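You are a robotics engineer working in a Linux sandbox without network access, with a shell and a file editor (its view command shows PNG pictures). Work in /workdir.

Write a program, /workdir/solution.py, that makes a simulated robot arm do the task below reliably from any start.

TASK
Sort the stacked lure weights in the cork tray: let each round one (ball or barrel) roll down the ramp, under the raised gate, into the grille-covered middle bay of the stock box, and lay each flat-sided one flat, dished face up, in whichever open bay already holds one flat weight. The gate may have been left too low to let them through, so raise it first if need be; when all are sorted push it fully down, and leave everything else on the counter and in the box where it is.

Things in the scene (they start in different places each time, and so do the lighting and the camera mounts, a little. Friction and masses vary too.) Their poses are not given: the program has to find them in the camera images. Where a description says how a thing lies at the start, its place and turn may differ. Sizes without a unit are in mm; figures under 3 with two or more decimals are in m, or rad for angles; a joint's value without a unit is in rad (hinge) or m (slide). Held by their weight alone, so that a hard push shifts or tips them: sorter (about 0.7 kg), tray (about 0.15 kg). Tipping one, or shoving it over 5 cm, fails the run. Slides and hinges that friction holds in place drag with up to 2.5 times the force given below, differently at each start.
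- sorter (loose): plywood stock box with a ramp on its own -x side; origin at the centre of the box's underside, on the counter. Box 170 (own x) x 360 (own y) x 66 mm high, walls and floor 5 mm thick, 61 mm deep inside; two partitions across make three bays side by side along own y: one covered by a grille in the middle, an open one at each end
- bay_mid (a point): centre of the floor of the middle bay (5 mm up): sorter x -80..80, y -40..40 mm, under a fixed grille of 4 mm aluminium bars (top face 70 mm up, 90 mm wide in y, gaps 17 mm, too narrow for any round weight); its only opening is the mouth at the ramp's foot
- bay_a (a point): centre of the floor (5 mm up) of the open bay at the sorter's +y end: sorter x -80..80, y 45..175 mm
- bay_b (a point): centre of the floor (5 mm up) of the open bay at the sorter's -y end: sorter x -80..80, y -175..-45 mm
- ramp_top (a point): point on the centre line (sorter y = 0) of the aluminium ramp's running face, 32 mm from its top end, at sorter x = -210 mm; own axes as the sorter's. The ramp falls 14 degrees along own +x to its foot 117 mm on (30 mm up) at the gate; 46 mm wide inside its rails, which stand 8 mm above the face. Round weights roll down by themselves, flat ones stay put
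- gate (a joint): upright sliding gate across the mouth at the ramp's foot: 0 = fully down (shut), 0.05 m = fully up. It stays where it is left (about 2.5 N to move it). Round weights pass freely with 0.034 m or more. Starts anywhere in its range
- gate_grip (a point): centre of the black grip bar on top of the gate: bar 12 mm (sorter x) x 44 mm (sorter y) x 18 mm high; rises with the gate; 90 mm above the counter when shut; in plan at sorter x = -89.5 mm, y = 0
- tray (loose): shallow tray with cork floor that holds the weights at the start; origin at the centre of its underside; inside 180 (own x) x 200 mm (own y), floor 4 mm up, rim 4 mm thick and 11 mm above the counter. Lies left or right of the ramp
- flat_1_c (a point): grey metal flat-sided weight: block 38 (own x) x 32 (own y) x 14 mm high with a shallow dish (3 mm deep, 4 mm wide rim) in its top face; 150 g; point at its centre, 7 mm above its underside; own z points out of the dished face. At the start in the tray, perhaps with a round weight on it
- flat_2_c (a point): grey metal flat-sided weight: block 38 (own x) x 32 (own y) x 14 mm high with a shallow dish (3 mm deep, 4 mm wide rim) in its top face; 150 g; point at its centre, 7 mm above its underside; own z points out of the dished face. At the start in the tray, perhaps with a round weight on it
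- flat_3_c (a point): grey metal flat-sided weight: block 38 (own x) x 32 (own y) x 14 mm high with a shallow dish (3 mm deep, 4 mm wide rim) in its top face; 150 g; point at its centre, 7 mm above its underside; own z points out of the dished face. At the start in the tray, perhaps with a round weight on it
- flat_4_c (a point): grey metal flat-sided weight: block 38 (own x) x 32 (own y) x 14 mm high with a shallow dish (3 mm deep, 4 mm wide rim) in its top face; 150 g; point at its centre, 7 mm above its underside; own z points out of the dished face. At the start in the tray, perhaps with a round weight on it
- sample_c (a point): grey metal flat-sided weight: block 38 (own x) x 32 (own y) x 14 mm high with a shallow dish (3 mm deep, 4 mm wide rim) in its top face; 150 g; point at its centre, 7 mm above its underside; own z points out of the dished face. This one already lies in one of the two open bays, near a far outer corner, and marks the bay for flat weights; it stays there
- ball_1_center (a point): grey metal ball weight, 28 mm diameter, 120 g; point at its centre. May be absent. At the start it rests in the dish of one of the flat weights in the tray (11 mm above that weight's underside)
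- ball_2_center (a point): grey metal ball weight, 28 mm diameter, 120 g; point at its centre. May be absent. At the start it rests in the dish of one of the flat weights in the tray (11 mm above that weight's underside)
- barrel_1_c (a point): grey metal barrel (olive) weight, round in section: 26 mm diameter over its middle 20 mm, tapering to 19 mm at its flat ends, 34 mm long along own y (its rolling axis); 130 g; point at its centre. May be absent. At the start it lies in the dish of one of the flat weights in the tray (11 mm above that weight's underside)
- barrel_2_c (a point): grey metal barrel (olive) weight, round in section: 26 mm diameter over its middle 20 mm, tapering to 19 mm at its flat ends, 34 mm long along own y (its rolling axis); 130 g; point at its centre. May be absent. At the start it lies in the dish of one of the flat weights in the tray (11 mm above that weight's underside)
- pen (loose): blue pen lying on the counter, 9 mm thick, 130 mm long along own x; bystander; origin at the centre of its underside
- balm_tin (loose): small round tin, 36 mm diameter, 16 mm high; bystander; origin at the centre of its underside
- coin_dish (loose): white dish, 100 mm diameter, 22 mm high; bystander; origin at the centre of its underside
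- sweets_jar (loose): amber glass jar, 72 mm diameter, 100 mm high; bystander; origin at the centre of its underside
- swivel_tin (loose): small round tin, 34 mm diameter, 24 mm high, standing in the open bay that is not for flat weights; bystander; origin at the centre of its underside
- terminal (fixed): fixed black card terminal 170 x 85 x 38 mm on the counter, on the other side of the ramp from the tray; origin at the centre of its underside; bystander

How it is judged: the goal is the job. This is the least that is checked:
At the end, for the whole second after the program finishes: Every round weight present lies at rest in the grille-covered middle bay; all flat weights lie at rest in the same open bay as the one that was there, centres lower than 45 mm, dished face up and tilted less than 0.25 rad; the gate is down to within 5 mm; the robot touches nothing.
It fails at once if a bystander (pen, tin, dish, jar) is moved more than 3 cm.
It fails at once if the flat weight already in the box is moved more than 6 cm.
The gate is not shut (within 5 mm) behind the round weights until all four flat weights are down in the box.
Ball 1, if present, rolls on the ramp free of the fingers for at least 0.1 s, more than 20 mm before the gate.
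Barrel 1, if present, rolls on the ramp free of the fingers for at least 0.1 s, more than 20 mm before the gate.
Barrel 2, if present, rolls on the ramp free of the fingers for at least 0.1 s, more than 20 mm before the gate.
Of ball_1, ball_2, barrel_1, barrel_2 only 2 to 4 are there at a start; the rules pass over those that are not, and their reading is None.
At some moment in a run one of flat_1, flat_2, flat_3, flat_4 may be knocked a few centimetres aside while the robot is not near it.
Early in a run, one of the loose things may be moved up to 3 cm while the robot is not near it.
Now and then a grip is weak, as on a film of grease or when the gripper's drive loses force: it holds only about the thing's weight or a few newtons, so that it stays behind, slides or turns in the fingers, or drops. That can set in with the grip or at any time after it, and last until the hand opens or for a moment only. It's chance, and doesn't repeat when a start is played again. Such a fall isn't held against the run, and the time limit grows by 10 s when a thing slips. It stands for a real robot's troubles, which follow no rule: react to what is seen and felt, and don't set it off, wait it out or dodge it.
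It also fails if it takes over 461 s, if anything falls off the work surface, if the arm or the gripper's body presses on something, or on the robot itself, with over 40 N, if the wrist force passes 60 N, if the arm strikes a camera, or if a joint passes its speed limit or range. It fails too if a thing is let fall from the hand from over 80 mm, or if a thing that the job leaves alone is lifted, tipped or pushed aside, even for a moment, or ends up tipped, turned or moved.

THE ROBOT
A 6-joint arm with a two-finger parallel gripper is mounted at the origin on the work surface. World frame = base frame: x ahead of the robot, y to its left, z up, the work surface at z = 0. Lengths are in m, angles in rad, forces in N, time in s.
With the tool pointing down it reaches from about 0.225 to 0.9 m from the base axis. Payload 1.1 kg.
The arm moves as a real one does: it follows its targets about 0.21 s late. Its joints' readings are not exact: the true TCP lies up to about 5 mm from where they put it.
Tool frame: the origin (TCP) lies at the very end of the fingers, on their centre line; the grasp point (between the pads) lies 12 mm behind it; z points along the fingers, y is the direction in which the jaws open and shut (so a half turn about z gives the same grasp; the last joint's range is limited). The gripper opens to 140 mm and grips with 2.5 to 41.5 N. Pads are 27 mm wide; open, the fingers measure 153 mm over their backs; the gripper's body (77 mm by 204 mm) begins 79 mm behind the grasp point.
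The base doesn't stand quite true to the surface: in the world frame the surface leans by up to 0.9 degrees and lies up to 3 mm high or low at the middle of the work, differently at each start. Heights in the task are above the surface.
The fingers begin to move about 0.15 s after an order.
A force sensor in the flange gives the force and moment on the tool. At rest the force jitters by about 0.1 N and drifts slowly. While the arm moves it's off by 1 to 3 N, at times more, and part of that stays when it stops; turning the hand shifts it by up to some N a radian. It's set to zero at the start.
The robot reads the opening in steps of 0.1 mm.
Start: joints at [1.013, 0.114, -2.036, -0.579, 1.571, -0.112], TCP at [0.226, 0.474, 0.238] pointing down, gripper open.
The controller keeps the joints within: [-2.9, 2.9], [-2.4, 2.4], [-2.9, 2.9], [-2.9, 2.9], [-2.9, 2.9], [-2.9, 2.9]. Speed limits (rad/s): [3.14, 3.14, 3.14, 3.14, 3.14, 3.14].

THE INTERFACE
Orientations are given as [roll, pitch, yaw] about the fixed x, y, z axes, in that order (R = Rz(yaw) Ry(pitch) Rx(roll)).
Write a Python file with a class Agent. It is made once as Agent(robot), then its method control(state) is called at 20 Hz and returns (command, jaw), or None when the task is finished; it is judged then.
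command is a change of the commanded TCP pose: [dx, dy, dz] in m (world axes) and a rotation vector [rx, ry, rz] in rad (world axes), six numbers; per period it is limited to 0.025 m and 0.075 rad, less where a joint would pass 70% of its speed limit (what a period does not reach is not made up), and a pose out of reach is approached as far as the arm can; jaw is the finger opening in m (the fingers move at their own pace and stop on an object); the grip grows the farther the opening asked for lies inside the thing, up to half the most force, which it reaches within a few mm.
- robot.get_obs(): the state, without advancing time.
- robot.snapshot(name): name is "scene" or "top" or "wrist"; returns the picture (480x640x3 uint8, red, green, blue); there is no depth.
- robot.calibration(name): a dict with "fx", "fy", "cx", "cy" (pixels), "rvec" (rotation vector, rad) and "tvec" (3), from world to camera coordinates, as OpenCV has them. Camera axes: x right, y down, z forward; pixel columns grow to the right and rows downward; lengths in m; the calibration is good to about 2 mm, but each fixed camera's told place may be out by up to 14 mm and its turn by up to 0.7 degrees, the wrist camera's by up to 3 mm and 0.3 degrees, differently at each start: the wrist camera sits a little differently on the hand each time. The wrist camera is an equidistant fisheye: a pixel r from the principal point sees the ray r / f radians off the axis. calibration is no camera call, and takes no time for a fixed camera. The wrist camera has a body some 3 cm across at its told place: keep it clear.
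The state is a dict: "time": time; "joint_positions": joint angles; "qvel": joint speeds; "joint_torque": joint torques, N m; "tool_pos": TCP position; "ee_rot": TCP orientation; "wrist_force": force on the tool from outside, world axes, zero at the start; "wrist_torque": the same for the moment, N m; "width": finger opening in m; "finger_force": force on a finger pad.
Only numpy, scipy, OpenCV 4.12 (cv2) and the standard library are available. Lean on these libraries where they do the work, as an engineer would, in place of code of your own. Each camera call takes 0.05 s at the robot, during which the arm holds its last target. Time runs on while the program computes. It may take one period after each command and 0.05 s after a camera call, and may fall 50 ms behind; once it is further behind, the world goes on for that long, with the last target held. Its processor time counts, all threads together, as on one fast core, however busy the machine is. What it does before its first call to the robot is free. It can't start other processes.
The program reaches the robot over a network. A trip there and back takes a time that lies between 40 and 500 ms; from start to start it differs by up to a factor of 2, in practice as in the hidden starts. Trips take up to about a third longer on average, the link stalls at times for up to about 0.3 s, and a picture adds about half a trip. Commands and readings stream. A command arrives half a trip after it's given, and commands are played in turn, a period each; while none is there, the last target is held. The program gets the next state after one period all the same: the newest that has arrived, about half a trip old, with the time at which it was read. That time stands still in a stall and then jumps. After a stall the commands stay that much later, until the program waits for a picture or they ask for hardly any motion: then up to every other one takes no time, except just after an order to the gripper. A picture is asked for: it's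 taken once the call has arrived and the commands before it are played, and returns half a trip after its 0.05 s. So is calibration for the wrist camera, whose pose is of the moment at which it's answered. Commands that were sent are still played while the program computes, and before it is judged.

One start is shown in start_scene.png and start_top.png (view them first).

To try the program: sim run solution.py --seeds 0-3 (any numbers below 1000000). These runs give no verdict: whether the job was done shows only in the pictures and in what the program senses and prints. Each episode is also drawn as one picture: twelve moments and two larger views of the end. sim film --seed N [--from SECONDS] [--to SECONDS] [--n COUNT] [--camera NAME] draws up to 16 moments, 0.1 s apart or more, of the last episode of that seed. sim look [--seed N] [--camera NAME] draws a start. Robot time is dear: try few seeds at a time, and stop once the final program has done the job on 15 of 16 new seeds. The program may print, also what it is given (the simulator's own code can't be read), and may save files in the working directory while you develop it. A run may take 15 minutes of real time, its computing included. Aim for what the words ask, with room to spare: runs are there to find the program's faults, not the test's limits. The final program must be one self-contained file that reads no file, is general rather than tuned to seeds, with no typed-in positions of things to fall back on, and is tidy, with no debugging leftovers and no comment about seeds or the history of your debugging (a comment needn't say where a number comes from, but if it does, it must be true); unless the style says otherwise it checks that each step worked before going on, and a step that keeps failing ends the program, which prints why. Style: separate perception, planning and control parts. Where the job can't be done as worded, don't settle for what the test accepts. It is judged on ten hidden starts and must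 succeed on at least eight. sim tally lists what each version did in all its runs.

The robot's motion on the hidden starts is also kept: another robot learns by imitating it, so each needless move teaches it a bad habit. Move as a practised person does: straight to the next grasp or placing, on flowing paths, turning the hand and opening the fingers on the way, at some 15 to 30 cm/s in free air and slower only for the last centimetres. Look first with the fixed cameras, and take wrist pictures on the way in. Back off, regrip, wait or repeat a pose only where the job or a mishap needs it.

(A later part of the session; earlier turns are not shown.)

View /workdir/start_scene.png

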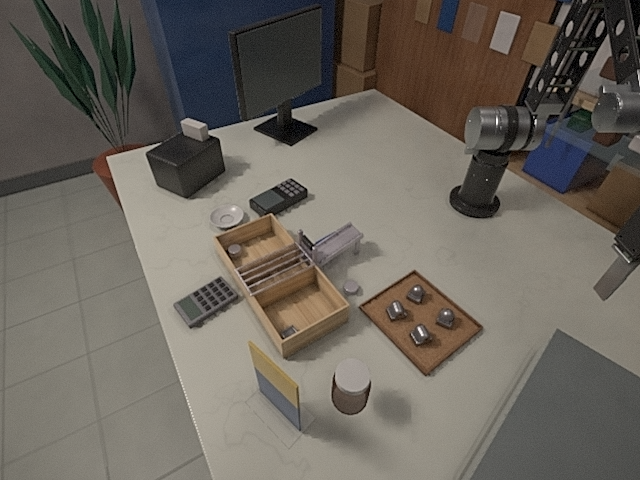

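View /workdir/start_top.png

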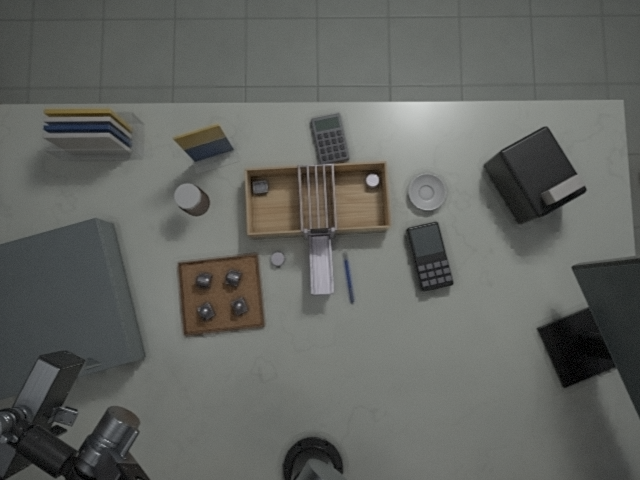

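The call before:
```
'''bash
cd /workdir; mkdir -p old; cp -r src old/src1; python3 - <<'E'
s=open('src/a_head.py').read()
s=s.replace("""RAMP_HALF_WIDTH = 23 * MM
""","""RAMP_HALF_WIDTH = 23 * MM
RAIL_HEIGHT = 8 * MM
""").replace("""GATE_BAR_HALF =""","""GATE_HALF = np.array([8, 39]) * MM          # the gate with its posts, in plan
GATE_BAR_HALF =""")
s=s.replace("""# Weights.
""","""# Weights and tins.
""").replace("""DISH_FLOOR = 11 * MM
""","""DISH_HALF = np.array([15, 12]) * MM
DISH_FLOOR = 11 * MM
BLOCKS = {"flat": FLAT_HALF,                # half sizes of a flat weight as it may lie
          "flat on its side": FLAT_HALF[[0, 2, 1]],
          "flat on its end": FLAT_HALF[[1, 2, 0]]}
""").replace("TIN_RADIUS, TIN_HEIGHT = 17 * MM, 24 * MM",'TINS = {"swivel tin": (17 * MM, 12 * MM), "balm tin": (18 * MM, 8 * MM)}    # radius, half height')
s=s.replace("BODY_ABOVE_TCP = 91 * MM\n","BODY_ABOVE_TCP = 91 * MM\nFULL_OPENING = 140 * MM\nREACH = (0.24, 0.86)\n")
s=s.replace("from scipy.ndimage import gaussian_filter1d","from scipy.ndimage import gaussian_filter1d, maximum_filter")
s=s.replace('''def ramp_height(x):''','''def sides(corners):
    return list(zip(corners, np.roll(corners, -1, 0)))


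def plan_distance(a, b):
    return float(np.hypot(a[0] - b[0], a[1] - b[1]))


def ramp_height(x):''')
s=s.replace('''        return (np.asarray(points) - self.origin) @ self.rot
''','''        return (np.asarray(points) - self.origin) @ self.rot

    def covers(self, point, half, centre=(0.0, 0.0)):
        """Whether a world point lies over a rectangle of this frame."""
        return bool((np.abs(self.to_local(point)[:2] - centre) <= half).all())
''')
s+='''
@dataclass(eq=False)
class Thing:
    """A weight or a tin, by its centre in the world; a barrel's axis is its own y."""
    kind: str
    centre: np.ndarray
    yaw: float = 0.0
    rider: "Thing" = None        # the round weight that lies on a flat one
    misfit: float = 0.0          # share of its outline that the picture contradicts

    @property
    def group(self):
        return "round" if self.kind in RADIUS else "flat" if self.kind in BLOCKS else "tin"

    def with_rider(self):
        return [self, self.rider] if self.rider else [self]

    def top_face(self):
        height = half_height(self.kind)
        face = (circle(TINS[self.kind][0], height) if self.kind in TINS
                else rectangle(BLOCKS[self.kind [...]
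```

HOVER = 80 * MM             # TCP above the ground for a picture of what lies on it
CARRY = 100 * MM            # TCP above the counter over the box
OVER_GATE = 175 * MM
GATE_KEEP_OUT = 86 * MM     # distance the TCP keeps from the gate's middle when passing it
CAMERA_AHEAD = 77 * MM      # of the TCP, along the tool's x
RELEASE_GAP = 6 * MM        # how much wider than a weight the fingers open to let it go
RELEASE_X = RAMP_TOP_X + 8 * MM


def pose(position, yaw, pitch=0.0):
    """A hand pose: pointing down, turned by `yaw`, then swung by `pitch` about the jaws' axis."""
    return np.r_[position[:3], yaw, pitch]


def placed(half, centre, yaw):
    """Plan outline of a rectangle."""
    return (rectangle(half) @ turn_z(yaw).T)[:, :2] + np.asarray(centre)[:2]


def gap(a, b):
    """Separation of two convex plan outlines; negative if they overlap."""
    best = -np.inf
    for p, q in ((a, b), (b, a)):
        along = np.roll(p, -1, 0) - p
        normals = along[:, ::-1] * (1, -1) / np.linalg.norm(along, axis=1, keepdims=True)
        best = max(best, ((q @ normals.T).min(0) - (p * normals).sum(1)).max())
    return best


def as_obstacle(thing):
    """A thing as an obstacle: (plan outline, height of its top)."""
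    if thing.kind == "ball":
        outline = circle(1.05 * RADIUS["ball"], count=8)[:, :2] + thing.centre[:2]
    elif thing.kind == "barrel":
        outline = placed((RADIUS["barrel"], BARREL_PROFILE[-1, 0]), thing.centre, thing.yaw)
    else:
        outline = thing.top_face()[:, :2]
    return outline, thing.centre[2] + half_height(thing.kind)


def block(frame, half, centre, top):
    middle = frame.to_world([*centre, top])
    return placed(half, middle, frame.yaw), middle[2]


def gate_obstacle(box):
    return block(box, GATE_HALF, GATE_GRIP[:2], GATE_GRIP[2] + GATE_TRAVEL + GATE_BAR_HALF[2])


def obstacles_in(place, but=None):
    """The walls of the tray or a bay and the things in it, but for one and what that lies on."""
    thick, obstacles = 5 * MM, []
    for axis, sign in itertools.product((0, 1), (1, -1)):
        middle, size = np.array(place.centre), place.half + thick
        middle[axis] += sign * (place.half[axis] + thick / 2)
        size[axis] = thick / 2
        obstacles.append(block(place.frame, size, middle, place.rim))
    for thing in place.things + place.glimpsed:
        if but not in thing.with_rider():
            obstacles += [as_obstacle(t) for t in thing.with_rider()]
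    return obstacles


def fixtures(scene, ground):
    """The parts of box and tray that stand in the way of a grasp on some ground."""
    box = scene.box
    obstacles = [gate_obstacle(box), block(box, BOX_HALF, (0, 0), GRILLE_TOP),
                 block(scene.tray.frame, TRAY_HALF, (0, 0), TRAY_RIM)]
    for x in np.arange(RAMP_END_X + 0.01, RAMP_FOOT_X, 0.02):
        top = ramp_height(x - 0.01)
        obstacles += [block(box, (0.01, 1.5 * MM), (x, s * (RAMP_HALF_WIDTH + 1.5 * MM)), top + RAIL_HEIGHT)
                      for s in (1, -1)]
        if ground != "ramp":
            obstacles.append(block(box, (0.01, RAMP_HALF_WIDTH), (x, 0), top))
    return obstacles


def hand_clearance(tcp, yaw, opening, obstacles):
    """Least plan distance from the fingers and the body to whatever reaches up to them."""
    jaw_axis = turn_z(yaw)[:, 1]
    parts = [(placed(BODY_HALF, tcp, yaw), tcp[2] + BODY_ABOVE_TCP - 5 * MM, 0.0)]
    for side in (1, -1):
        middle = tcp + side * (opening + FINGER_THICKNESS) / 2 * jaw_axis
        finger = placed((FINGER_HALF_WIDTH, FINGER_THICKNESS / 2), middle, yaw)
        parts.append((finger, tcp[2] - MM, 0.05))        # the fingers thicken upward
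    return min((gap(part, outline) - taper * (top - bottom) for part, bottom, taper in parts
                for outline, top in obstacles if top > bottom), default=1.0)


@dataclass
class Grasp:
    thing: Thing
    tcp: np.ndarray
    yaw: float
    size: float              # of the thing between the pads
    opening: float           # on the way in
    clearance: float

    @property
    def depth(self):
        """How far the finger tips reach below the thing's centre."""
        return self.thing.centre[2] - self.tcp[2]

    def held_half(self):
        """Half sizes of a held flat weight along the tool's x, y and z."""
        half = BLOCKS[self.thing.kind]
        return np.array([half[0] + half[1] - self.size / 2, self.size / 2, half[2]])


def plan_grasp(thing, obstacles, preferred_yaw):
    """The grasp from above with the least turning that leaves the fingers room.

    Round weights are held a little below their middle, above the flat weight under them;
    barrels by their ends, so that they are let go square to the ramp.
    """
    if thing.kind == "ball":
        turns = np.radians(sorted(range(-90, 90, 15), key=abs))
        ways, depths = [(preferred_yaw + t, 2 * RADIUS["ball"]) for t in turns], (6, 3)
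    elif thing.kind == "barrel":
        ways, depths = [(thing.yaw, 2 * BARREL_PROFILE[-1, 0])], (6, 3, -2.5)
    else:
        half = BLOCKS[thing.kind]
        ways, depths = [(thing.yaw + np.pi / 2, 2 * half[0])], (3, -1.5)
        if thing.kind == "flat":
            ways.insert(0, (thing.yaw, 2 * half[1]))
    obstacles = [o for o in obstacles if o[1] > thing.centre[2] - 8 * MM]
    best_cost, best = np.inf, None
    for (yaw, size), depth, spare in itertools.product(ways, depths, (14, 9, 5)):
        yaw = preferred_yaw + wrap(yaw - preferred_yaw, np.pi)
        cost = (0.2 * abs(yaw - preferred_yaw) + 0.2 * (size > 35 * MM)
                + 0.2 * (depths[0] - depth) + 0.04 * (14 - spare))
        if cost < best_cost:
            tcp, opening = thing.centre - depth * MM * UP, size + spare * MM
            clearance = hand_clearance(tcp, yaw, opening, obstacles)
            cost += 0.5 * max(0.0, 3 - clearance / MM)
            if cost < best_cost:
                best_cost, best = cost, Grasp(thing, tcp, yaw, size, opening, clearance)
    return best


def next_grasp(tray, things, position, preferred_yaw):
    """Of some things in the tray: round weights first, free ones first, then the nearest."""
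    tops = sorted((t.rider or t for t in things),
                  key=lambda t: (t.group != "round", plan_distance(t.centre, position)))
    best = None
    for thing in tops:
        grasp = plan_grasp(thing, obstacles_in(tray, thing), preferred_yaw)
        if grasp.clearance > 1.5 * MM:
            return grasp
        if best is None or grasp.clearance > best.clearance:
            best = grasp
    return best


def plan_release(box, grasp):
    """Hand pose that lets a round weight go just above the ramp, finger tips over the rails."""
    over_rails = RAIL_HEIGHT + FINGER_HALF_WIDTH * np.tan(RAMP_SLOPE) + 2.5 * MM
    over_face = RADIUS[grasp.thing.kind] / np.cos(RAMP_SLOPE) + 3 * MM - grasp.depth
    return pose(box.to_world([RELEASE_X, 0, ramp_height(RELEASE_X) + max(over_rails, over_face)]), box.yaw)


def plan_slot(bay, grasp):
    """Hand pose that lays the held flat weight on free floor of its bay.

    The bay fills in rows along the partition, each from the far end, so that the weights
    already laid stay in sight. The hand turns only if there is no room otherwise.
    """
    box, side, half = bay.frame, np.sign(bay.centre[1]), grasp.held_half()
    obstacles, gate = obstacles_in(bay), gate_obstacle(bay.frame)
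    height, opening = BOX_FLOOR + half[2] + MM - grasp.depth, grasp.size + RELEASE_GAP
    reach = np.array([half[0], opening / 2 + FINGER_THICKNESS + 3.5 * MM])
    for room, turn in itertools.product((5.5 * MM, 3 * MM), (0.0, side * np.pi / 2)):
        free = BAY_HALF - (reach[::-1] if turn else reach) - room - 0.5 * MM
        rows = BAY_Y + np.arange(-free[1], free[1], 3 * MM)
        if not turn:         # the gripper's body stays near the box, away from the bystanders
            rows = rows[rows + BODY_HALF[1] < BOX_HALF[1] + 54 * MM]
        for y, x in itertools.product(rows, np.arange(free[0], -free[0], -2 * MM)):
            tcp, yaw = box.to_world([x, side * y, height]), box.yaw + turn
            if (all(plan_distance(tcp, t.centre) > 32 * MM + room for t in bay.things)
                    and hand_clearance(tcp, yaw, opening, [gate]) >= room
                    and all(gap(placed(half, tcp, yaw), outline) >= room for outline, _ in obstacles)
                    and hand_clearance(tcp, yaw, opening, obstacles) >= room):
                return pose(tcp, yaw)
    raise JobError("there is no free floor left in the bay")


def plan_set_down(tray, grasp, yaw):
    """Hand pose that sets a flat weight down on free cork, on the side toward the robot."""
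    obstacles, half = obstacles_in(tray), grasp.held_half()
    spots = [tray.frame.to_world([x, y, TRAY_FLOOR + half[2] + MM - grasp.depth])
             for x, y in itertools.product(np.arange(-0.06, 0.061, 0.01), repeat=2)]

    def merit(tcp):
        room = min(gap(placed((0.03, 0.035), tcp, yaw), outline) for outline, _ in obstacles)
        return min(room, 5 * MM) - 0.02 * tcp[0] - 0.01 * plan_distance(tcp, tray.frame.origin)

    return pose(max(spots, key=merit), yaw)


def plan_quarter_turn(thing, yaw):
    """Hand poses that pick a flat weight up and set it down tipped over about the jaws' axis.

    The hand swings from 45 degrees on one side to 45 on the other. Also returns the
    weight's size between the pads.
    """
    half = BLOCKS[thing.kind]
    own_yaw = yaw + wrap(thing.yaw - yaw, np.pi)
    if thing.kind != "flat" or abs(own_yaw - yaw) > np.pi / 4:
        own_yaw, half = yaw + wrap(thing.yaw + np.pi / 2 - yaw, np.pi), half[[1, 0, 2]]
    ahead = turn_z(own_yaw)[:, 0]
    corner = FINGER_HALF_WIDTH * np.sqrt(0.5) + 2 * MM       # of a pad, below the TCP
    along, down = (min(h - corner, 4 * MM) for h in (half[0], half[2]))
    start = thing.centre + along * ahead - down * UP
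    end = thing.centre + (half[0] - half[2] + MM - along) * UP - down * ahead
    return pose(start, own_yaw, -np.pi / 4), pose(end, own_yaw, np.pi / 4), 2 * half[1]


def viewpoint(place, point, yaw, height):
    """Hand pose over a point of a bay, drawn back until the camera is inside the bay's walls."""
    frame = place.frame
    eye = frame.to_local(point + CAMERA_AHEAD * turn_z(yaw)[:, 0])[:2] - place.centre
    shift = np.clip(eye, -place.half + 0.025, place.half - 0.025) - eye
    return pose(frame.to_world(np.r_[frame.to_local(point)[:2] + shift, height]), yaw)


def detour(start, end, box):
    """Plan points, if any are needed, by which the fingers pass clear of the gate."""
    gate = box.to_world(GATE_GRIP)[:2]
    a, b = start[:2] - gate, end[:2] - gate
    radius = min(GATE_KEEP_OUT, np.linalg.norm(a) - MM, np.linalg.norm(b) - MM)
    along = b - a
    if np.linalg.norm(a + along * np.clip(-a @ along / (along @ along + 1e-9), 0, 1)) >= radius:
        return []
    bearing = np.arctan2(a[1], a[0])
    sweep = wrap(np.arctan2(b[1], b[0]) - bearing)
    first = bearing + np.sign(sweep) * np.arccos(radius / np.linalg.norm(a))
    last = bearing + sweep - np.sign(sweep) * np.arccos(radius / np.linalg.norm(b))
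    count = 1 + int(abs(last - first))
    step = (last - first) / count
    angles = first + step * (np.arange(count) + 0.5)
    return list(gate + radius / np.cos(step / 2) * np.c_[np.cos(angles), np.sin(angles)])


def safe_height(start, end, box, over_gate):
    """The TCP height that clears what stands under a straight way."""
    x, y, _ = box.to_local(np.linspace(start[:3], end[:3], 40)).T
    if over_gate and (np.hypot(x - GATE_GRIP[0], y) < GATE_KEEP_OUT).any():
        return box.origin[2] + OVER_GATE
    over_box = (np.abs(x) < BOX_HALF[0] + 0.04) & (np.abs(y) < BOX_HALF[1] + 0.04)
    over_ramp = (np.abs(y) < 0.07) & (x > RAMP_END_X - 0.04) & (x < 0)
    return box.origin[2] + (CARRY if (over_box | over_ramp).any() else HOVER)


def route(start, end, box):
    """Waypoints of a transfer: up, across while turning, around or over the gate, and down."""
    gate = box.to_world(GATE_GRIP)
    over_gate = (min(plan_distance(start, gate), plan_distance(end, gate)) < 0.055
                 or min(start[2], end[2]) > box.origin[2] + OVER_GATE - 0.01)
    points = np.array([start[:2], *([] if over_gate else detour(start, end, box)), end[:2]])
    share = np.cumsum(np.r_[1e-9, np.linalg.norm(np.diff(points, axis=0), axis=1)])
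    share /= share[-1]
    waypoints = start + np.outer(share, end - start)
    waypoints[:, :2] = points
    waypoints[0] = start
    for i in range(len(points) - 1):
        level = safe_height(waypoints[i], waypoints[i + 1], box, over_gate)
        waypoints[i, 2] = max(waypoints[i, 2], level)
        if i + 2 < len(points):
            waypoints[i + 1, 2] = max(waypoints[i + 1, 2], level)
    if end[2] < level - 5 * MM:      # stay high until the way down is free
        for part in np.linspace(0, 1, 21):
            last = waypoints[-2] + part * (end - waypoints[-2])
            if safe_height(last, end, box, over_gate) < end[2] + 0.01:
                break
        last[2] = max(last[2], level)
        return [*waypoints[:-1], last, end]
    return list(waypoints)


def approach(start, end, clear):
    """Waypoints down to a pose: lined up with it by `clear` above, then straight down."""
    above = end.copy()
    above[2] = max(end[2], min(start[2], end[2] + clear))
    return [above, end]

E
python3 - <<'E'
s=open('/workdir/src/d_ctrl.py').read()
s=s.replace("weights = np.array([1, 1, 1, TURN_LENGTH])","weights = np.array([1, 1, 1, TURN_LENGTH, 1.5 * TURN_LENGTH])")
s=s.replace("""    bend = np.linalg.norm(gaussian_filter1d(np.gradient(np.gradient(path[:, :3], step, axis=0), step, axis=0),
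                                            3, axis=0), axis=1)
""","""    second = np.gradient(np.gradient(path[:, :3], step, axis=0), step, axis=0)
    bend = np.linalg.norm(gaussian_filter1d(second, 3, axis=0), axis=1)
""")
s=s.replace("""    v = np.sqrt(np.maximum(0, np.minimum(np.minimum.accumulate(v ** 2 - rise) + rise,
                                         np.minimum.accumulate((v ** 2 + rise)[::-1])[::-1] - rise)))
""","""    speeding_up = np.minimum.accumulate(v ** 2 - rise) + rise
    slowing_down = np.minimum.accumulate((v ** 2 + rise)[::-1])[::-1] - rise
    v = np.sqrt(np.maximum(0, np.minimum(speeding_up, slowing_down)))
""")
s=s.replace("""SQUEEZE = 10 * MM           # how far inside a thing the fingers are sent to hold it
""","""SQUEEZE = 10 * MM           # how far inside a thing the fingers are sent to hold it
WEAK_GRIP = 12.0            # N on a pad; a sound grip has about 20
BUMP = 15.0                 # N upward on the tool that ends a way down
SETTLE = 0.3                # s for the arm to reach its last target
""")
s=s[:s.index('class Arm:')]+'''def orientation(hand):
    return Rotation.from_euler("xyz", [np.pi, hand[4], hand[3]])


class Arm:
    """Streams commands; every motion is a generator that yields one command per period."""

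    def __init__(self, state):
        self.state = state
        self.pose = pose(state["tool_pos"], state["ee_rot"][2])      # as commanded
        self.jaw = FULL_OPENING
        self.hold = None         # the least opening at which the weight is still in the fingers
        self.lost_at = None      # where the TCP was when it was found gone

    def sense(self, state):
        self.state = state
        if self.hold is not None and state["width"] < self.hold:
            self.hold, self.lost_at = None, np.array(state["tool_pos"])

    def resync(self, state):
        """Take the reading of the resting, upright hand as the commanded pose."""
        self.sense(state)
        self.pose = pose(state["tool_pos"], self.pose[3] + wrap(state["ee_rot"][2] - self.pose[3]))

    def step(self, target):
        turn = (orientation(target) * orientation(self.pose).inv()).as_rotvec()
        shift, self.pose = target[:3] - self.pose[:3], np.array(target)
        return np.r_[shift, turn], self.jaw

    def wait(self, seconds):
        for _ in range(round(seconds / PERIOD)):
            yield self.step(self.pose)

    def move(self, waypoints, speed=SPEED, end_speed=SPEED, radius=0.05, jaw=None, jaw_after=0.0, guard=False):
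        """Follow waypoints, sending the fingers to `jaw` once `jaw_after` of the way is behind.

        Goes gently while the grip feels weak. Stops and returns False if the weight gets
        lost or, with `guard`, if the hand comes down on something.
        """
        poses = np.vstack([self.pose, trajectory([self.pose, *waypoints], speed, end_speed, radius)])
        holding, unloaded = self.hold is not None, self.state["wrist_force"][2]
        at, pace, last = 0.0, 1.0, len(poses) - 1
        while at < last:
            if guard and self.state["wrist_force"][2] - unloaded > BUMP:
                yield from self.back_off()
                return False
            lost = holding and self.hold is None
            weak = holding and self.state["finger_force"] < WEAK_GRIP
            pace += np.clip((0.0 if lost else 0.4 if weak else 1.0) - pace, -0.2, 0.1)
            if lost and pace < 0.01:
                return False
            if jaw is not None and plan_distance(self.pose, poses[0]) + abs(self.pose[2] - poses[0, 2]) >= jaw_after:
                self.jaw = jaw
            at = min(at + pace, last)
            index = min(int(at), last - 1)
            yield self.step(poses[index] + (at - index) * (poses[index + 1] - poses[index]))
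        return not (holding and self.hold is None)

    def back_off(self):
        """Take the command back to just above where the hand was stopped."""
        height = self.state["tool_pos"][2] + MM
        while self.pose[2] < height - 0.01 * MM:
            yield self.step(self.pose + pose(min(height - self.pose[2], 0.012) * UP, 0.0))

    def lower(self, end, clear, jaw=None):
        """Come down to a pose, slowly at the end."""
        arrived = yield from self.move(approach(self.pose, end, clear), end_speed=0.04, radius=0.025,
                                       jaw=jaw, guard=True)
        if arrived:
            yield from self.wait(0.1)        # the fingers answer sooner than the arm
        return arrived

    def grip(self, size, tolerance=3 * MM):
        """Close on a thing; True if one of that size is between the pads."""
        self.jaw, widths = max(size - SQUEEZE, 0.0), []
        for _ in range(50):
            yield self.step(self.pose)
            force = self.state["finger_force"]
            widths.append(self.state["width"])
            still = len(widths) > 16 and np.ptp(widths[-6:]) < 0.2 * MM and widths[-1] < size + tolerance
            if force > WEAK_GRIP or still or widths[-1] < self.jaw + 1.5 * MM:
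                break
        if abs(widths[-1] - size) > tolerance:
            return False
        self.hold, self.lost_at = widths[-1] - 4 * MM, None
        return True

    def release(self, opening):
        self.jaw = opening
        yield from self.wait(0.3)
        self.hold = None

    def press_down(self, floor, force):
        """Press on by the millimetre, down to a height, until the tool feels a hard stop."""
        while True:
            for _ in range(30):
                yield self.step(self.pose)
                if self.state["wrist_force"][2] > force:
                    return True
                if _ > 16 and np.abs(self.state["qvel"]).max() < 0.01:
                    break
            if self.pose[2] < floor:
                return False
            yield self.step(self.pose - pose(MM * UP, 0.0))

'''
open('/workdir/src/d_ctrl.py','w').write(s)
E
cat > src/e_job.py <<'E'

# ----------------------------------------------------------------------------------------
# The job
# ----------------------------------------------------------------------------------------

GATE_RAISED = 43 * MM       # midway between letting the weights pass and the end stop
GATE_ENOUGH = GATE_PASSES + 4 * MM      # a measured height that allows for its error
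DISH_SHOWS = 0.06           # least contrast of a dish that faces up
TRIES = 4


class Job:
    """The order of the work. Its steps are generators that yield the arm's commands."""

    def __init__(self, robot, arm):
        self.arm, self.cameras = arm, Cameras(robot)
        self.home = arm.pose.copy()
        self.scene = None
        self.owed = {"flat": FLAT_COUNT, "round": None}      # weights still to be sorted
        self.rolled = 0
        self.gate_unchecked = self.ramp_unchecked = False
        self.fallen = None       # (group, place) of a weight that is to be picked up again
        self.setbacks = 0

    def report(self, text):
        print(f"{self.arm.state['time']:6.1f} s  {text}")

    def setback(self, text):
        """Note a step that failed; too many in a row end the job."""
        self.report(text)
        self.setbacks += 1
        if self.setbacks > TRIES + 1:
            raise JobError(f"{self.setbacks} setbacks in a row, the last: {text}")

    def run(self):
        top, side_view = self.cameras.fixed("top"), self.cameras.fixed("scene")
        self.cameras.read_mount()
        self.scene = Scene(top)
        lift = self.scene.gate_lift(side_view)
        self.report(f"gate {lift}")
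        if lift is None or lift < GATE_ENOUGH:
            yield from self.raise_gate()
        while True:
            if self.fallen:
                yield from self.recover(*self.fallen)
            elif self.owed["round"] is None or self.scene.tray.things:
                yield from self.sort_next()
            elif any(self.owed.values()):
                yield from self.recover(max(self.owed, key=self.owed.get), self.scene.tray.frame.origin)
            elif (yield from self.inspect()):
                break
        yield from self.shut_gate()
        self.report("sorted, gate shut")

    # Moving and looking

    def travel(self, end, jaw=None):
        """Go to a pose through free air; the fingers move once they are clear of where they were."""
        waypoints = route(self.arm.pose, end, self.scene.box)
        clear = max(waypoints[0][2] - self.arm.pose[2] - 0.015, 0.0)
        jaw = jaw if self.cameras.calibrated else FULL_OPENING
        return (yield from self.arm.move(waypoints, jaw=jaw, jaw_after=clear))

    def look(self, place=None, settle=SETTLE):
        """A wrist picture, from which the tray or the box is located anew."""
        for _ in range(TRIES):
            yield from self.arm.wait(settle)
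            view, state = self.cameras.wrist(self.arm.hold is not None)
            self.arm.resync(state)
            old = place and place.frame
            if place is None or self.scene.locate(view, place):
                if place and plan_distance(old.origin, place.frame.origin) > .003: self.report(f"{place.name} {place.frame.params*1000} moved {(place.frame.params-old.params)[:4]*1000}")
                return view
            self.report(f"cannot make out the {place.name}; looking from higher up")
            yield from self.arm.move([self.arm.pose + pose(0.04 * UP, 0.0)])
            settle = SETTLE
        raise JobError(f"the {place.name} is not where it was")

    def overview(self, yaw):
        """Hand pose from which the wrist camera sees all of the tray."""
        return pose(self.scene.tray.frame.origin + 0.11 * UP - 0.03 * turn_z(yaw)[:, 0], yaw)

    # The gate

    def at_gate(self, height, yaw, ahead=0.0):
        return pose(self.scene.box.to_world([GATE_GRIP[0] + ahead, 0, height]), yaw)

    def raise_gate(self):
        """Pull the gate up by its grip bar, held across its thickness."""
        arm, scene = self.arm, self.scene
        for _ in range(TRIES):
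            yield from self.travel(self.at_gate(OVER_GATE, scene.box.yaw + np.pi / 2, 0.015), 0.06)
            lift = measure_gate((yield from self.look(scene.bay)), scene.box)
            self.report(f"gate {lift}")
            if lift >= GATE_ENOUGH:
                return
            yaw, height, size = scene.box.yaw + np.pi / 2, GATE_GRIP[2] - 4 * MM, 2 * GATE_BAR_HALF[0]
            raised = ((yield from arm.lower(self.at_gate(height + lift, yaw), 0.04, size + 0.016))
                      and (yield from arm.grip(size))
                      and (yield from arm.move([self.at_gate(height + GATE_RAISED, yaw)], speed=0.06)))
            yield from arm.wait(0.15)
            yield from arm.release(size + 0.016)
            if raised:
                self.gate_unchecked = True
                return
            self.report("the gate slipped from the fingers")
        raise JobError("the gate cannot be raised")

    def shut_gate(self):
        """Push the gate down with the finger tips until it is felt to be at its stop."""
        arm, scene = self.arm, self.scene
        shut = GATE_GRIP[2] + GATE_BAR_HALF[2]
        for _ in range(TRIES):
            yaw, unloaded = scene.box.yaw, arm.state["wrist_force"][2]
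            yield from arm.move([self.at_gate(shut + GATE_TRAVEL + 4 * MM, yaw), self.at_gate(shut - 0.5 * MM, yaw)],
                                speed=0.08, end_speed=0.025, radius=0.01)
            stopped = yield from arm.press_down(self.at_gate(shut - 4 * MM, yaw)[2], unloaded + 10)
            left = scene.box.to_local(arm.state["tool_pos"])[2] - shut
            self.report(f"push {stopped} {left*1000:.1f}")
            if stopped and left < 3.5 * MM:
                yield from arm.move([arm.pose + pose(0.05 * UP, 0.0)])
                yield from arm.wait(SETTLE)
                return
            self.report("the gate did not reach its stop")
            yield from self.travel(self.at_gate(OVER_GATE, yaw))
            yield from self.look(scene.bay)
        raise JobError("the gate cannot be shut")

    # The weights

    def earlier_steps_worked(self):
        """Check with a fixed camera, while the arm settles, on the gate and on the ramp."""
        scene = self.scene
        if self.gate_unchecked:
            self.gate_unchecked = False
            lift = scene.gate_lift(self.cameras.fixed("scene"))
            self.report(f"gate now {lift}")
            if lift is not None and lift < GATE_PASSES:
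                self.setback("the gate is still too low")
                yield from self.raise_gate()
                return False
        if self.ramp_unchecked:
            self.ramp_unchecked = False
            spot = scene.stuck_on_ramp(self.cameras.fixed("top"))
            self.report(f"ramp {scene.dbg[0]:.2f} {scene.dbg[1]:.2f}")
            if spot is not None:
                self.setback("something lies on the ramp")
                yield from self.clear_ramp(spot)
                return False
        return True

    def sort_next(self):
        """Take the next weight from the tray to where it belongs."""
        arm, scene, tray = self.arm, self.scene, self.scene.tray
        grasp = next_grasp(tray, tray.things, arm.pose, scene.box.yaw)
        if self.owed["round"] is None:
            yield from self.travel(self.overview(grasp.yaw if grasp else scene.box.yaw), 0.1)
        else:
            above = np.r_[grasp.tcp[:2], tray.frame.origin[2] + HOVER] - 0.015 * turn_z(grasp.yaw)[:, 0]
            yield from self.travel(pose(above, grasp.yaw), grasp.opening)
        settle = 0.0 if self.gate_unchecked or self.ramp_unchecked else SETTLE
        if not (yield from self.earlier_steps_worked()):
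            return
        view = yield from self.look(tray, settle)
        tray.update(view, TRAY_KINDS)
        self.report(" | ".join(f"{t.kind}{'+'+t.rider.kind if t.rider else ''} {t.centre[0]*1000:.0f} {t.centre[1]*1000:.0f}{'' if t in tray.seen else '?' if t in tray.things else '??'} m{t.misfit*100:.0f}" for t in tray.things + tray.glimpsed))
        self.owed["round"] = max(self.owed["round"] or 0, tray.count("round"))
        grasp = next_grasp(tray, tray.seen, arm.pose, scene.box.yaw)
        if grasp is None:
            self.setback("no weight is in full view here")
        else:
            yield from self.take(grasp, tray, view)

    def take(self, grasp, ground, view):
        """Pick a weight up from where a picture has just shown it, and deliver it."""
        arm, thing = self.arm, grasp.thing
        face_up = thing.kind == "flat" and dish_contrast(view, thing) > DISH_SHOWS
        if thing.kind == "flat": self.report(f"dish {dish_contrast(view, thing):.2f} clear {grasp.clearance*1000:.1f}")
        if thing.group == "flat" and not face_up and ground is self.scene.tray and self.room_to_tip(thing):
            return (yield from self.tip_over(thing))
        if not ((yield from arm.lower(pose(grasp.tcp, grasp.yaw), 0.075 if ground is not self.scene.tray else 0.045, grasp.opening))
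                and (yield from arm.grip(grasp.size))):
            yield from arm.release(grasp.opening)
            if ground is not self.scene.tray:
                self.fallen = (thing.group, thing.centre)
            return self.setback(f"the fingers did not close on the {thing.kind}")
        if isinstance(ground, Place):
            ground.remove(thing)
        deliver = self.roll if thing.group == "round" else self.lay if face_up else self.set_down
        yield from deliver(grasp)
        if arm.lost_at is not None:
            self.setback(f"the {thing.kind} slipped from the fingers")
            self.fallen = (thing.group, arm.lost_at)

    def delivered(self, group):
        self.owed[group] = max(self.owed[group] - 1, 0)
        self.rolled += group == "round"
        self.setbacks = 0

    def roll(self, grasp):
        """Let the held round weight go at the top of the ramp."""
        arm, scene = self.arm, self.scene
        watch = scene.box.to_world([-BOX_HALF[0] - CAMERA_AHEAD + 0.008, 0, 0.12])
        if not (yield from self.travel(pose(watch, scene.box.yaw))):
            return
        yield from self.look(scene.bay)
        if arm.hold is not None:
            yield from arm.lower(plan_release(scene.box, grasp), 0.025)
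        if arm.hold is not None:
            yield from arm.release(grasp.size + RELEASE_GAP)
            yield from arm.wait(0.1)
        if arm.lost_at is None or (scene.ground_at(arm.lost_at)[0] == "ramp"
                                   and scene.box.to_local(arm.lost_at)[2] < 0.09):
            arm.lost_at, self.ramp_unchecked = None, True
            self.delivered("round")

    def lay(self, grasp):
        """Lay the held flat weight in its bay."""
        arm, bay = self.arm, self.scene.bay
        slot = plan_slot(bay, grasp)
        if not (yield from self.travel(viewpoint(bay, slot[:3], slot[3], CARRY))):
            return
        bay.update((yield from self.look(bay)), ("flat",))
        self.report("bay " + " | ".join(f"{bay.frame.to_local(t.centre)[:2]*1000}{'' if t in bay.seen else '?' if t in bay.things else '??'} m{t.misfit*100:.0f}" for t in bay.things + bay.glimpsed))
        slot = plan_slot(bay, grasp)
        if arm.hold is not None:
            yield from arm.lower(slot, CARRY)
        if arm.hold is not None:
            yield from arm.release(grasp.size + RELEASE_GAP)
        if arm.lost_at is None:
            turn = np.pi / 2 if grasp.size > 35 * MM else 0.0
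            bay.things.append(Thing("flat", slot[:3] + (grasp.depth - MM) * UP, slot[3] + turn))
            self.delivered("flat")

    def inspect(self):
        """From above the gate: are all the weights where they belong?"""
        scene = self.scene
        yield from self.travel(self.at_gate(OVER_GATE, scene.box.yaw), 0.0)
        view = yield from self.look(scene.bay)
        scene.bay.update(view, ("flat",))
        flats, rounds = len(scene.bay.things + scene.bay.glimpsed) - 1, scene.rounds_in_middle(view)
        self.report(f"the box holds {flats} more flat weights and {rounds} of {self.rolled} round ones")
        bay=scene.bay;self.report("bay " + " | ".join(f"{bay.frame.to_local(t.centre)[:2]*1000}{'' if t in bay.seen else '?' if t in bay.things else '??'} m{t.misfit*100:.0f} d{dish_contrast(view,t):.2f}" for t in bay.things + bay.glimpsed))
        for group, short in (("flat", FLAT_COUNT - flats), ("round", self.rolled - rounds)):
            if short > 0 and (yield from self.search(group)):
                self.rolled -= group == "round"
                return False
        return True

    # Mishaps

    def recover(self, group, point):
        """Find a weight that is missing: first where it was last, then from the top camera."""
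        self.fallen = None
        ground, _ = self.scene.ground_at(point)
        may_have_rolled = group == "round" and ground in ("counter", "ramp")
        if not may_have_rolled and (yield from self.visit(group, point)):
            return
        if (yield from self.search(group)):
            return
        if group == "flat":
            raise JobError("a flat weight is lost and cannot be found")
        self.report("the round weight is nowhere outside the middle bay")
        self.delivered("round")

    def search(self, group):
        """Clear the top camera's view and go to what it shows; True if that was the weight."""
        yield from self.travel(self.home)
        yield from self.arm.wait(SETTLE)
        spots = self.scene.strays(self.cameras.fixed("top"), group)
        self.report(f"strays {np.array(spots)*1000}")
        for point in spots[:3]:
            if (yield from self.visit(group, point)):
                return True
        return False

    def visit(self, group, point):
        """Look for a lost weight around a point and deal with it; False if it is not there."""
        ground, surface = self.scene.ground_at(point)
        if ground is self.scene.tray:
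            return (yield from self.visit_tray(group))
        if isinstance(ground, Place):
            return (yield from self.visit_bay(group, ground, surface))
        return (yield from self.visit_elsewhere(group, surface))

    def visit_tray(self, group):
        scene, tray = self.scene, self.scene.tray
        before = tray.count(group)
        yield from self.travel(self.overview(self.arm.pose[3] if abs(self.arm.pose[3]) < 0.8 else scene.box.yaw), 0.1)
        view = yield from self.look(tray)
        tray.update(view, TRAY_KINDS + (tuple(BLOCKS)[1:] if group == "flat" else ()))
        self.report(" | ".join(f"{t.kind}{'+'+t.rider.kind if t.rider else ''} {t.centre[0]*1000:.0f} {t.centre[1]*1000:.0f}{'' if t in tray.seen else '?' if t in tray.things else '??'} m{t.misfit*100:.0f}" for t in tray.things + tray.glimpsed))
        if tray.count(group) <= before:
            return False
        mine = [t for t in tray.seen if (t.rider or t).group == group]
        grasp = next_grasp(tray, mine, self.arm.lost_at if self.arm.lost_at is not None else self.arm.pose, scene.box.yaw)
        if grasp:
            yield from self.take(grasp, tray, view)
        return True

    def visit_bay(self, group, bay, point):
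        scene = self.scene
        known, yaw = list(bay.things), scene.box.yaw
        middle = bay.frame.to_world([-0.05, bay.centre[1], 0])
        yield from self.travel(viewpoint(bay, middle, yaw, CARRY + 0.02), 0.1)
        view = yield from self.look(bay)
        bay.update(view, (*BLOCKS, *RADIUS, "swivel tin") if bay is scene.tin_bay else (*BLOCKS, *RADIUS))
        found = [t for t in bay.seen + bay.glimpsed if t.group == group]
        self.report("bay " + " | ".join(f"{t.kind} {bay.frame.to_local(t.centre)[:2]*1000} m{t.misfit*100:.0f}" for t in bay.things + bay.glimpsed))
        if len(found) <= sum(t.group == group for t in known):
            return False
        thing = max(found, key=lambda t: min((plan_distance(t.centre, k.centre) for k in known), default=0))
        others = [as_obstacle(t)[0] for t in bay.things if t is not thing]
        overlaps = any(gap(as_obstacle(thing)[0], other) < -2 * MM for other in others)
        if (bay is scene.bay and thing.kind == "flat" and thing in bay.seen and thing.misfit < 0.04
                and not overlaps and dish_contrast(view, thing) > DISH_SHOWS):
            self.report("it fell into its bay and lies as it should")
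            self.delivered("flat")
            return True
        if overlaps:
            thing.centre = thing.centre + FLAT_HALF[2] * UP
        grasp = plan_grasp(thing, obstacles_in(bay, thing) + [gate_obstacle(scene.box)], yaw)
        yield from self.take(grasp, bay, view)
        return True

    def visit_elsewhere(self, group, surface):
        scene, yaw = self.scene, self.scene.box.yaw
        above = surface + HOVER * UP - 0.03 * turn_z(yaw)[:, 0]
        above[2] = max(above[2], safe_height(above, surface, scene.box, True))
        yield from self.travel(pose(above, yaw), 0.08)
        view = yield from self.look()
        matcher = OutlineMatcher(view)
        kinds = (*(RADIUS if group == "round" else BLOCKS), "balm tin")
        score, thing = matcher.find(kinds, surface, 0.05)
        ground, under = scene.ground_at(thing.centre)
        if abs(under[2] - surface[2]) > 2 * MM:
            score, thing = matcher.find(kinds, under, 0.03)
        self.report(f"elsewhere {ground} {thing.kind} {thing.centre*1000} {thing.yaw:.2f} {score:.2f}")
        if score < 0.35 or thing.group != group:
            return False
        obstacles = fixtures(scene, ground)
        if ground == "counter":
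            obstacles += [(placed((2 * MM, 2 * MM), p, 0), under[2] + 0.03) for p in matcher.clutter(thing, 0.045)]
        yield from self.take(plan_grasp(thing, obstacles, yaw), ground, view)
        return True

    def clear_ramp(self, spot):
        """Free a round weight that did not roll in: raise the gate, or let it roll again."""
        lift = self.scene.gate_lift(self.cameras.fixed("scene"))
        if lift is None or lift < GATE_ENOUGH:
            yield from self.raise_gate()
            self.ramp_unchecked = self.gate_unchecked
            if self.gate_unchecked:
                return
        self.owed["round"] += 1
        self.rolled -= 1
        if not (yield from self.visit_elsewhere("round", spot)):
            self.delivered("round")

    def room_to_tip(self, thing):
        """Whether a flat weight lies where, and turned so that, the leaning hand can tip it."""
        tray, yaw = self.scene.tray, self.scene.box.yaw
        start, _, _ = plan_quarter_turn(thing, yaw)
        sweep = placed((0.028, 0.03), thing.centre, start[3])
        return (abs(start[3] - yaw) < 0.4
                and self.scene.box.to_local(thing.centre)[0] < -BOX_HALF[0] - 0.11
                and all(gap(sweep, outline) > 0 for outline, _ in obstacles_in(tray, thing)))

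    def set_down(self, grasp):
        """Bring a flat weight that is not face up to where it can be tipped over."""
        arm, tray = self.arm, self.scene.tray
        spot = plan_set_down(tray, grasp, self.scene.box.yaw)
        if (yield from self.travel(pose(np.r_[spot[:2], tray.frame.origin[2] + HOVER], spot[3]))):
            yield from arm.lower(spot, HOVER)
        if arm.hold is not None:
            yield from arm.release(grasp.size + RELEASE_GAP)
            self.fallen = ("flat", spot[:3])
            self.setback("a flat weight does not lie dished face up")

    def tip_over(self, thing):
        """Turn a flat weight in the tray a quarter turn about the jaws' axis."""
        arm = self.arm
        start, end, size = plan_quarter_turn(thing, self.scene.box.yaw)
        up = pose(0.045 * UP, 0.0)
        if (yield from arm.lower(start, 0.045, size + 0.014)) and (yield from arm.grip(size)):
            if (yield from arm.move([start + up, end + up, end], end_speed=0.04, radius=0.03)):
                yield from arm.wait(0.1)
        yield from arm.release(size + 0.014)
        yield from arm.move([arm.pose + up, pose(arm.pose[:3] + HOVER * UP, arm.pose[3])], radius=0.03)
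        self.scene.tray.remove(thing)
        self.fallen = ("flat", thing.centre)
        self.setback("tipped a flat weight over")


class Agent:
    def __init__(self, robot):
        self.robot, self.arm, self.job, self.steps = robot, None, None, None

    def control(self, state):
        if self.arm is None:
            self.arm = Arm(state)
            self.job = Job(self.robot, self.arm)
            self.steps = self.job.run()
        self.arm.sense(state)
        try:
            return next(self.steps, None)
        except JobError as error:
            print(f"Stopped: {error}")
            return None
E
sh build.sh; cat > t10.py <<'E'
exec(open('rp.py').read())
np.set_printoptions(precision=1)
for f in sys.argv[1:]:
  r=Run(f);print(f,(r.mount.position-r.told.position)*1000);t0=time.time();sc=Scene(r.view(r.shots[0]));print('t',round(time.time()-t0,2),[t.kind for t in sc.bay.things],[t.kind for t in sc.tin_bay.things],len(sc.tray.things),'gate',sc.gate_lift(r.view(r.shots[1])))
  ramp=[];line_=''
  for x in r.shots[2:]:
    v=r.view(x);t=x['st']['time']
    if x['cam']=='top': sc.stuck_on_ramp(v);ramp.append(sc.dbg[0]*100)
    if x['cam']=='scene': print('gate',sc.gate_lift(v))
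    if x['cam']!='wrist':continue
    p=x['st']['tool_pos']
    if sc.tray.covers(p,.04): 
        ok=sc.locate(v,sc.tray);sc.tray.update(v,TRAY_KINDS)
        line_+=' '.join('%.2f'%dish_contrast(v,k) for k in sc.tray.seen if k.kind=='flat' and not k.rider)+' '
    elif sc.box.covers(p,np.array([.25,.19])):
        ok=sc.locate(v,sc.bay);print('  %5.1f'%t,ok,sc.box.params*1000,sc.box.to_local(p)[:2]*1000)
  print('rounds',sc.rounds_in_middle(v));sc.bay.update(v,('flat',));print([(round(k.misfit,2),round(dish_contrast(v,k),2)) for k in sc.bay.things],len(sc.bay.glimpsed));print('ramp',np.array(ramp));print('dish',line_)
E
OMP_NUM_THREADS=1 python3 t10.py data/r_*; python3 - <<'E'
exec(open('/workdir/rp.py').read())
G=[(a,b,View(im,Camera(**c)),Frame(p),g) for a,b,im,c,p,g in pickle.load(open('gt.pkl','rb'))]
for k in ('scene','g90'):
    print(k,np.array([measure_gate(v,track(v,box_edges,b,OBLIQUE if k=='scene' else SG))-g for a,_,v,b,g in G if a==k])*1000)
E
```

```text
data/r_0053555.pkl [-0.6 -1.9  0.6]
t 0.5 ['flat'] ['swivel tin'] 4 gate 0.004
    5.6 True [671.9   2.8  -5.7  41.5  -1.8   6.5] [-74.  -11.8]
gate 0.044
   17.0 True [672.5 -17.1  -4.3  41.1  -2.1   8.4] [-199.9   -0.5]
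   25.9 True [672.7 -17.6  -4.3  38.7  -2.8  10.1] [-200.2    0.1]
   34.9 True [673.5 -17.3  -4.2  41.   -3.1  10.4] [-200.9    0.5]
   44.2 True [673.6 -17.8  -4.1  38.5  -2.7  10.8] [-200.1    0.5]
   53.4 True [673.5 -19.1  -4.2  40.2  -3.8  12. ] [ 53.7 -78.5]
   63.7 True [673.4 -18.5  -4.1  39.7  -4.4  13.2] [  9.9 -80.4]
   74.5 True [672.7 -18.1  -4.2  40.8  -4.1  13.4] [-33.4 -80.1]
   86.0 True [673.1 -17.8  -4.3  40.1  -4.5  13.3] [  -9.4 -151. ]
   90.3 True [673.2 -16.3  -4.9  41.4  -5.1  12.5] [-89.4  12.9]
rounds 3
[(0.01, np.float32(0.26)), (0.01, np.float32(0.24)), (0.0, np.float32(0.19)), (0.01, np.float32(0.26)), (0.01, np.float32(0.2))] 0
ramp [-3.6 -0.8 -9.7 -8.5 -2.6 -1.3 -7.3]
dish   0.19 0.26 0.39 0.28 0.15 0.27 0.36 0.38 0.19 0.37 0.15 0.23 0.14 
data/r_0084051.pkl [ 1.5 -1.3 -0.9]
t 0.65 ['flat'] ['swivel tin'] 4 gate 0.017
    5.1 True [616.9 -81.3  -5.9 -62.8   3.3  -1.3] [-90.2   3.9]
gate 0.037
gate 0.038
   22.9 True [626.5 -81.4  -5.5 -62.5  -2.   -0.6] [-197.7   -0.4]
   31.9 True [627.6 -81.2  -5.5 -60.7  -3.9  -1.7] [-201.1    0.7]
   40.1 True [628.2 -83.3  -4.8 -61.2  -5.1  -0.4] [53.9 82.2]
   49.2 True [627.9 -83.1  -4.9 -62.6  -5.2  -0.2] [10.9 80.2]
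   58.2 True [628.4 -83.1  -5.  -62.8  -5.6  -0.4] [-34.7  79.9]
   67.9 True [629.5 -83.3  -4.9 -60.   -6.3  -0.6] [ -5.8 148.1]
   71.9 True [627.9 -82.3  -5.2 -61.7  -5.   -1.5] [-87.4  -0.7]
rounds 1
[(0.01, np.float32(0.16)), (0.01, np.float32(0.2)), (0.01, np.float32(0.17)), (0.0, np.float32(0.17)), (0.01, np.float32(0.15))] 0
ramp [-0.7 -0.5 -0.6 -1.  -0.4 -0.4 -0.3]
dish 0.25 0.55 0.27 0.43 0.80 0.37 0.33 0.72 0.40 0.75 0.39 0.80 0.89 0.37 0.85 0.33 
data/r_0146214.pkl [-1.3 -0.8 -2.2]
t 0.77 ['flat'] ['swivel tin'] 4 gate 0.049
   10.2 True [631.8  68.5  -1.5 -57.1  -0.5  12.6] [-207.1    4. ]
   18.9 True [632.8  68.5  -1.7 -58.2  -1.2  12.2] [-200.8   -1.1]
   28.0 True [633.4  67.3  -0.5 -61.6  -1.6  12.8] [ 53.2 -79.5]
   40.4 True [633.4  67.6  -0.6 -60.   -1.4  14.9] [  9.2 -81. ]
   48.5 True [633.1  68.   -0.9 -60.5  -1.9  15.1] [-34.1 -81.3]
   57.6 True [633.8  68.4  -0.6 -64.5  -0.6  15.2] [  -8.6 -149. ]
   61.6 True [633.7  68.7  -1.2 -60.6  -1.2  14. ] [-88.9  -0.3]
rounds 1
[(0.0, np.float32(0.17)), (0.0, np.float32(0.22)), (0.0, np.float32(0.23)), (0.01, np.float32(0.28)), (0.01, np.float32(0.33))] 0
ramp [-2.8 -1.4 -1.9 -2.  -1.6 -1.3 -1.6]
dish 0.31 0.57 0.67 0.71 0.30 0.20 0.67 0.50 0.62 0.56 0.80 0.43 0.30 0.55 0.67 0.67 0.79 
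data/r_0197013.pkl [-2.7 -1.4 -1.3]
t 0.54 ['flat'] ['swivel tin'] 4 gate 0.014000000000000002
    6.0 True [668.8 -76.8  -5.6 -29.5  12.7  -3.2] [-90.1   7.5]
gate 0.045
   17.7 True [667.3 -76.   -4.6 -31.5  14.1  -1.2] [-198.9   -0.6]
   26.2 True [667.7 -76.4  -4.3 -32.2  14.5   0.5] [-200.7    0.7]
   35.0 True [668.8 -77.4  -4.6 -30.9  14.9   2.3] [53.5 82.5]
   44.7 True [669.2 -77.   -4.5 -30.6  14.5   3.2] [10.1 81.3]
   54.3 True [668.9 -77.   -4.6 -31.3  14.9   3.7] [-33.3  81.4]
   64.7 True [670.1 -77.7  -4.4 -25.6  13.2   4.3] [ -4.  149.9]
   69.0 True [668.  -76.9  -5.1 -29.   14.    3.7] [-87.   -0.7]
rounds 2
[(0.01, np.float32(0.17)), (0.01, np.float32(0.25)), (0.01, np.float32(0.27)), (0.01, np.float32(0.29)), (0.01, np.float32(0.26))] 0
ramp [-13.2 -12.1  -8.7 -25.6  -2.4]
dish 0.22 0.24 0.29 0.51 0.23 0.29 0.25 0.52 0.24 0.36 0.38 0.49 0.25 0.32 
data/r_0287147.pkl [-0.8 -0.1  0.6]
t 0.68 ['flat'] ['swivel tin'] 4 gate 0.019
    5.6 True [628.5  14.2  -1.3 -33.5  11.8  -5.8] [-87.5   3.3]
gate 0.039
   17.6 True [627.8  17.8  -1.2 -34.4  12.4  -5.1] [-199.3   -4. ]
   27.1 True [627.9  17.5  -1.1 -33.9  12.4  -4.1] [-190.3   -0.3]
   37.2 True [628.5  17.6  -1.  -33.9  12.6  -4.3] [-193.1   -0.6]
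   46.9 True [628.2  15.8  -0.3 -34.   13.   -0.9] [ 63.7 -77.3]
   57.3 True [628.3  15.9  -0.5 -35.1  13.   -0. ] [ 10.6 -79.4]
   67.6 True [627.9  16.6  -0.6 -32.8  12.8  -0.8] [-32.8 -79.9]
   78.1 True [629.1  17.2  -0.3 -38.2  14.6  -1.2] [  -3.4 -147.7]
   82.3 True [628.3  17.8  -1.1 -33.4  15.   -1.4] [-88.4  -0. ]
rounds 3
[(0.01, np.float32(0.24)), (0.01, np.float32(0.39)), (0.01, np.float32(0.59)), (0.01, np.float32(0.64)), (0.01, np.float32(0.29))] 0
ramp [-13.4 -11.2 -11.4 -11.7 -11.7 -11.6]
dish 0.21 0.44 0.47 0.38 0.64 0.36 0.43 0.61 0.54 0.31 0.35 0.28 
data/r_0478325.pkl [-0.8 -1.6  2.1]
t 0.52 ['flat'] ['swivel tin'] 4 gate 0.003
    5.8 True [668.  -14.4  -2.7 -15.8   5.7   7.9] [-91.5   2.3]
gate 0.039
   17.8 True [666.7 -13.6  -2.1 -18.4   4.7   9.2] [-199.    -1.1]
   26.1 True [667.7 -13.4  -1.8 -17.6   4.2  10.5] [-201.2    0.3]
   35.0 True [667.7 -13.5  -2.  -18.3   3.8  11.2] [-200.1    0.3]
   44.0 True [667.6 -14.9  -1.3 -17.    3.6  14.3] [ 53.6 -77.9]
   54.4 True [667.4 -14.5  -1.3 -17.3   4.3  16.2] [  9.8 -79.5]
   64.6 True [668.1 -13.3  -1.8 -17.5   4.2  14.4] [-200.7   -0.8]
   74.0 True [668.3 -12.8  -1.3 -15.2   4.9  15.8] [-35.  -80.1]
   85.3 True [669.  -12.9  -0.7 -18.5   5.9  15.7] [  -0.8 -147.1]
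   89.5 True [667.8 -11.6  -1.7 -16.6   5.7  14.5] [-87.8  -1.7]
rounds 4
[(0.0, np.float32(0.17)), (0.01, np.float32(0.19)), (0.01, np.float32(0.22)), (0.0, np.float32(0.28)), (0.01, np.float32(0.37))] 0
ramp [-7.6 -5.5 -7.6 -4.7 -5.2 -6.  -5.7]
dish  0.81 0.61 0.48 0.68 0.83 0.79 0.76 0.69 0.72 
data/r_0479422.pkl [ 1.   1.  -1.6]
t 0.78 ['flat'] ['swivel tin'] 4 gate 0.036
    5.3 True [635.9 -84.7  -3.3 -47.1   8.2   6.9] [-89.7   8.1]
gate 0.038
   15.2 True [633.1 -81.8  -2.2 -48.9   8.7   8.9] [-197.4   -3.4]
   23.6 True [634.2 -81.8  -2.5 -49.    8.3   9.8] [-201.2   -0.7]
   31.9 True [635.3 -83.8  -2.4 -46.8   8.   12.4] [52.7 81.7]
   41.7 True [635.1 -83.5  -2.3 -47.3   7.7  14.7] [-3.4 79.7]
   51.5 True [634.4 -83.3  -2.4 -47.9   7.8  15. ] [-33.6  79.8]
   62.4 True [636.5 -84.9  -2.1 -45.5   6.9  14.7] [ -6.4 149.7]
   66.6 True [634.6 -84.3  -2.9 -46.1   7.9  13.7] [-87.2 -15.6]
rounds 1
[(0.01, np.float32(0.24)), (0.0, np.float32(0.3)), (0.0, np.float32(0.2)), (0.0, np.float32(0.17)), (0.01, np.float32(0.29))] 0
ramp [-4.3 -4.3 -4.4 -4.2 -4.4]
dish 0.40 0.54 0.57 0.63 0.54 0.36 0.58 0.40 0.32 0.45 0.41 0.39 0.55 0.53 
data/r_0598287.pkl [-0.   0.5  0.7]
t 0.7 ['flat'] ['swivel tin'] 4 gate 0.019
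    5.7 True [638.3  39.8  -4.3  41.1  -0.8   5. ] [-86.2  -3.4]
gate 0.033999999999999996
   17.7 True [637.2  40.6  -3.7  39.8  -0.6   6.3] [-199.3   -0.8]
   26.6 True [637.3  41.2  -4.1  43.1  -0.3   7.6] [-200.3    0.4]
gate 0.033999999999999996
   45.0 True [637.3  40.5  -4.1  40.1  -0.2   8.5] [-200.1    0.4]
gate 0.033999999999999996
   63.1 True [639.1  39.3  -3.5  42.8  -0.7  11.3] [52.3 81.4]
   73.1 True [638.9  39.2  -3.5  40.9  -1.1   9.7] [10.1 80.4]
   82.8 True [639.2  39.3  -3.7  39.6  -1.3  10.1] [-34.6  80.1]
   93.3 True [640.7  39.5  -3.4  46.4  -2.3  10.4] [ -4.6 147.8]
   97.6 True [638.1  39.7  -4.   40.9  -1.4   9.6] [-86.6  -0.5]
rounds 2
[(0.01, np.float32(0.31)), (0.01, np.float32(0.21)), (0.0, np.float32(0.28)), (0.0, np.float32(0.34)), (0.02, np.float32(0.18))] 0
ramp [-0.6 -0.8 -0.4 -0.9 -0.5 -1.7 -0.7 -1.2 -1.2 -1.5]
dish 0.21  0.22 0.35 0.28 0.30 0.21 0.42 0.25 0.34  0.27 0.34 0.34 0.39 0.29 0.57 0.17 
scene [-0.67 -0.73  4.74 -2.03  1.48  3.63  1.34  0.41 -1.49 -0.08 -1.87 -2.76 -6.45]
g90 [-1.67  1.74  2.63 -0.59  0.92  1.24]
```

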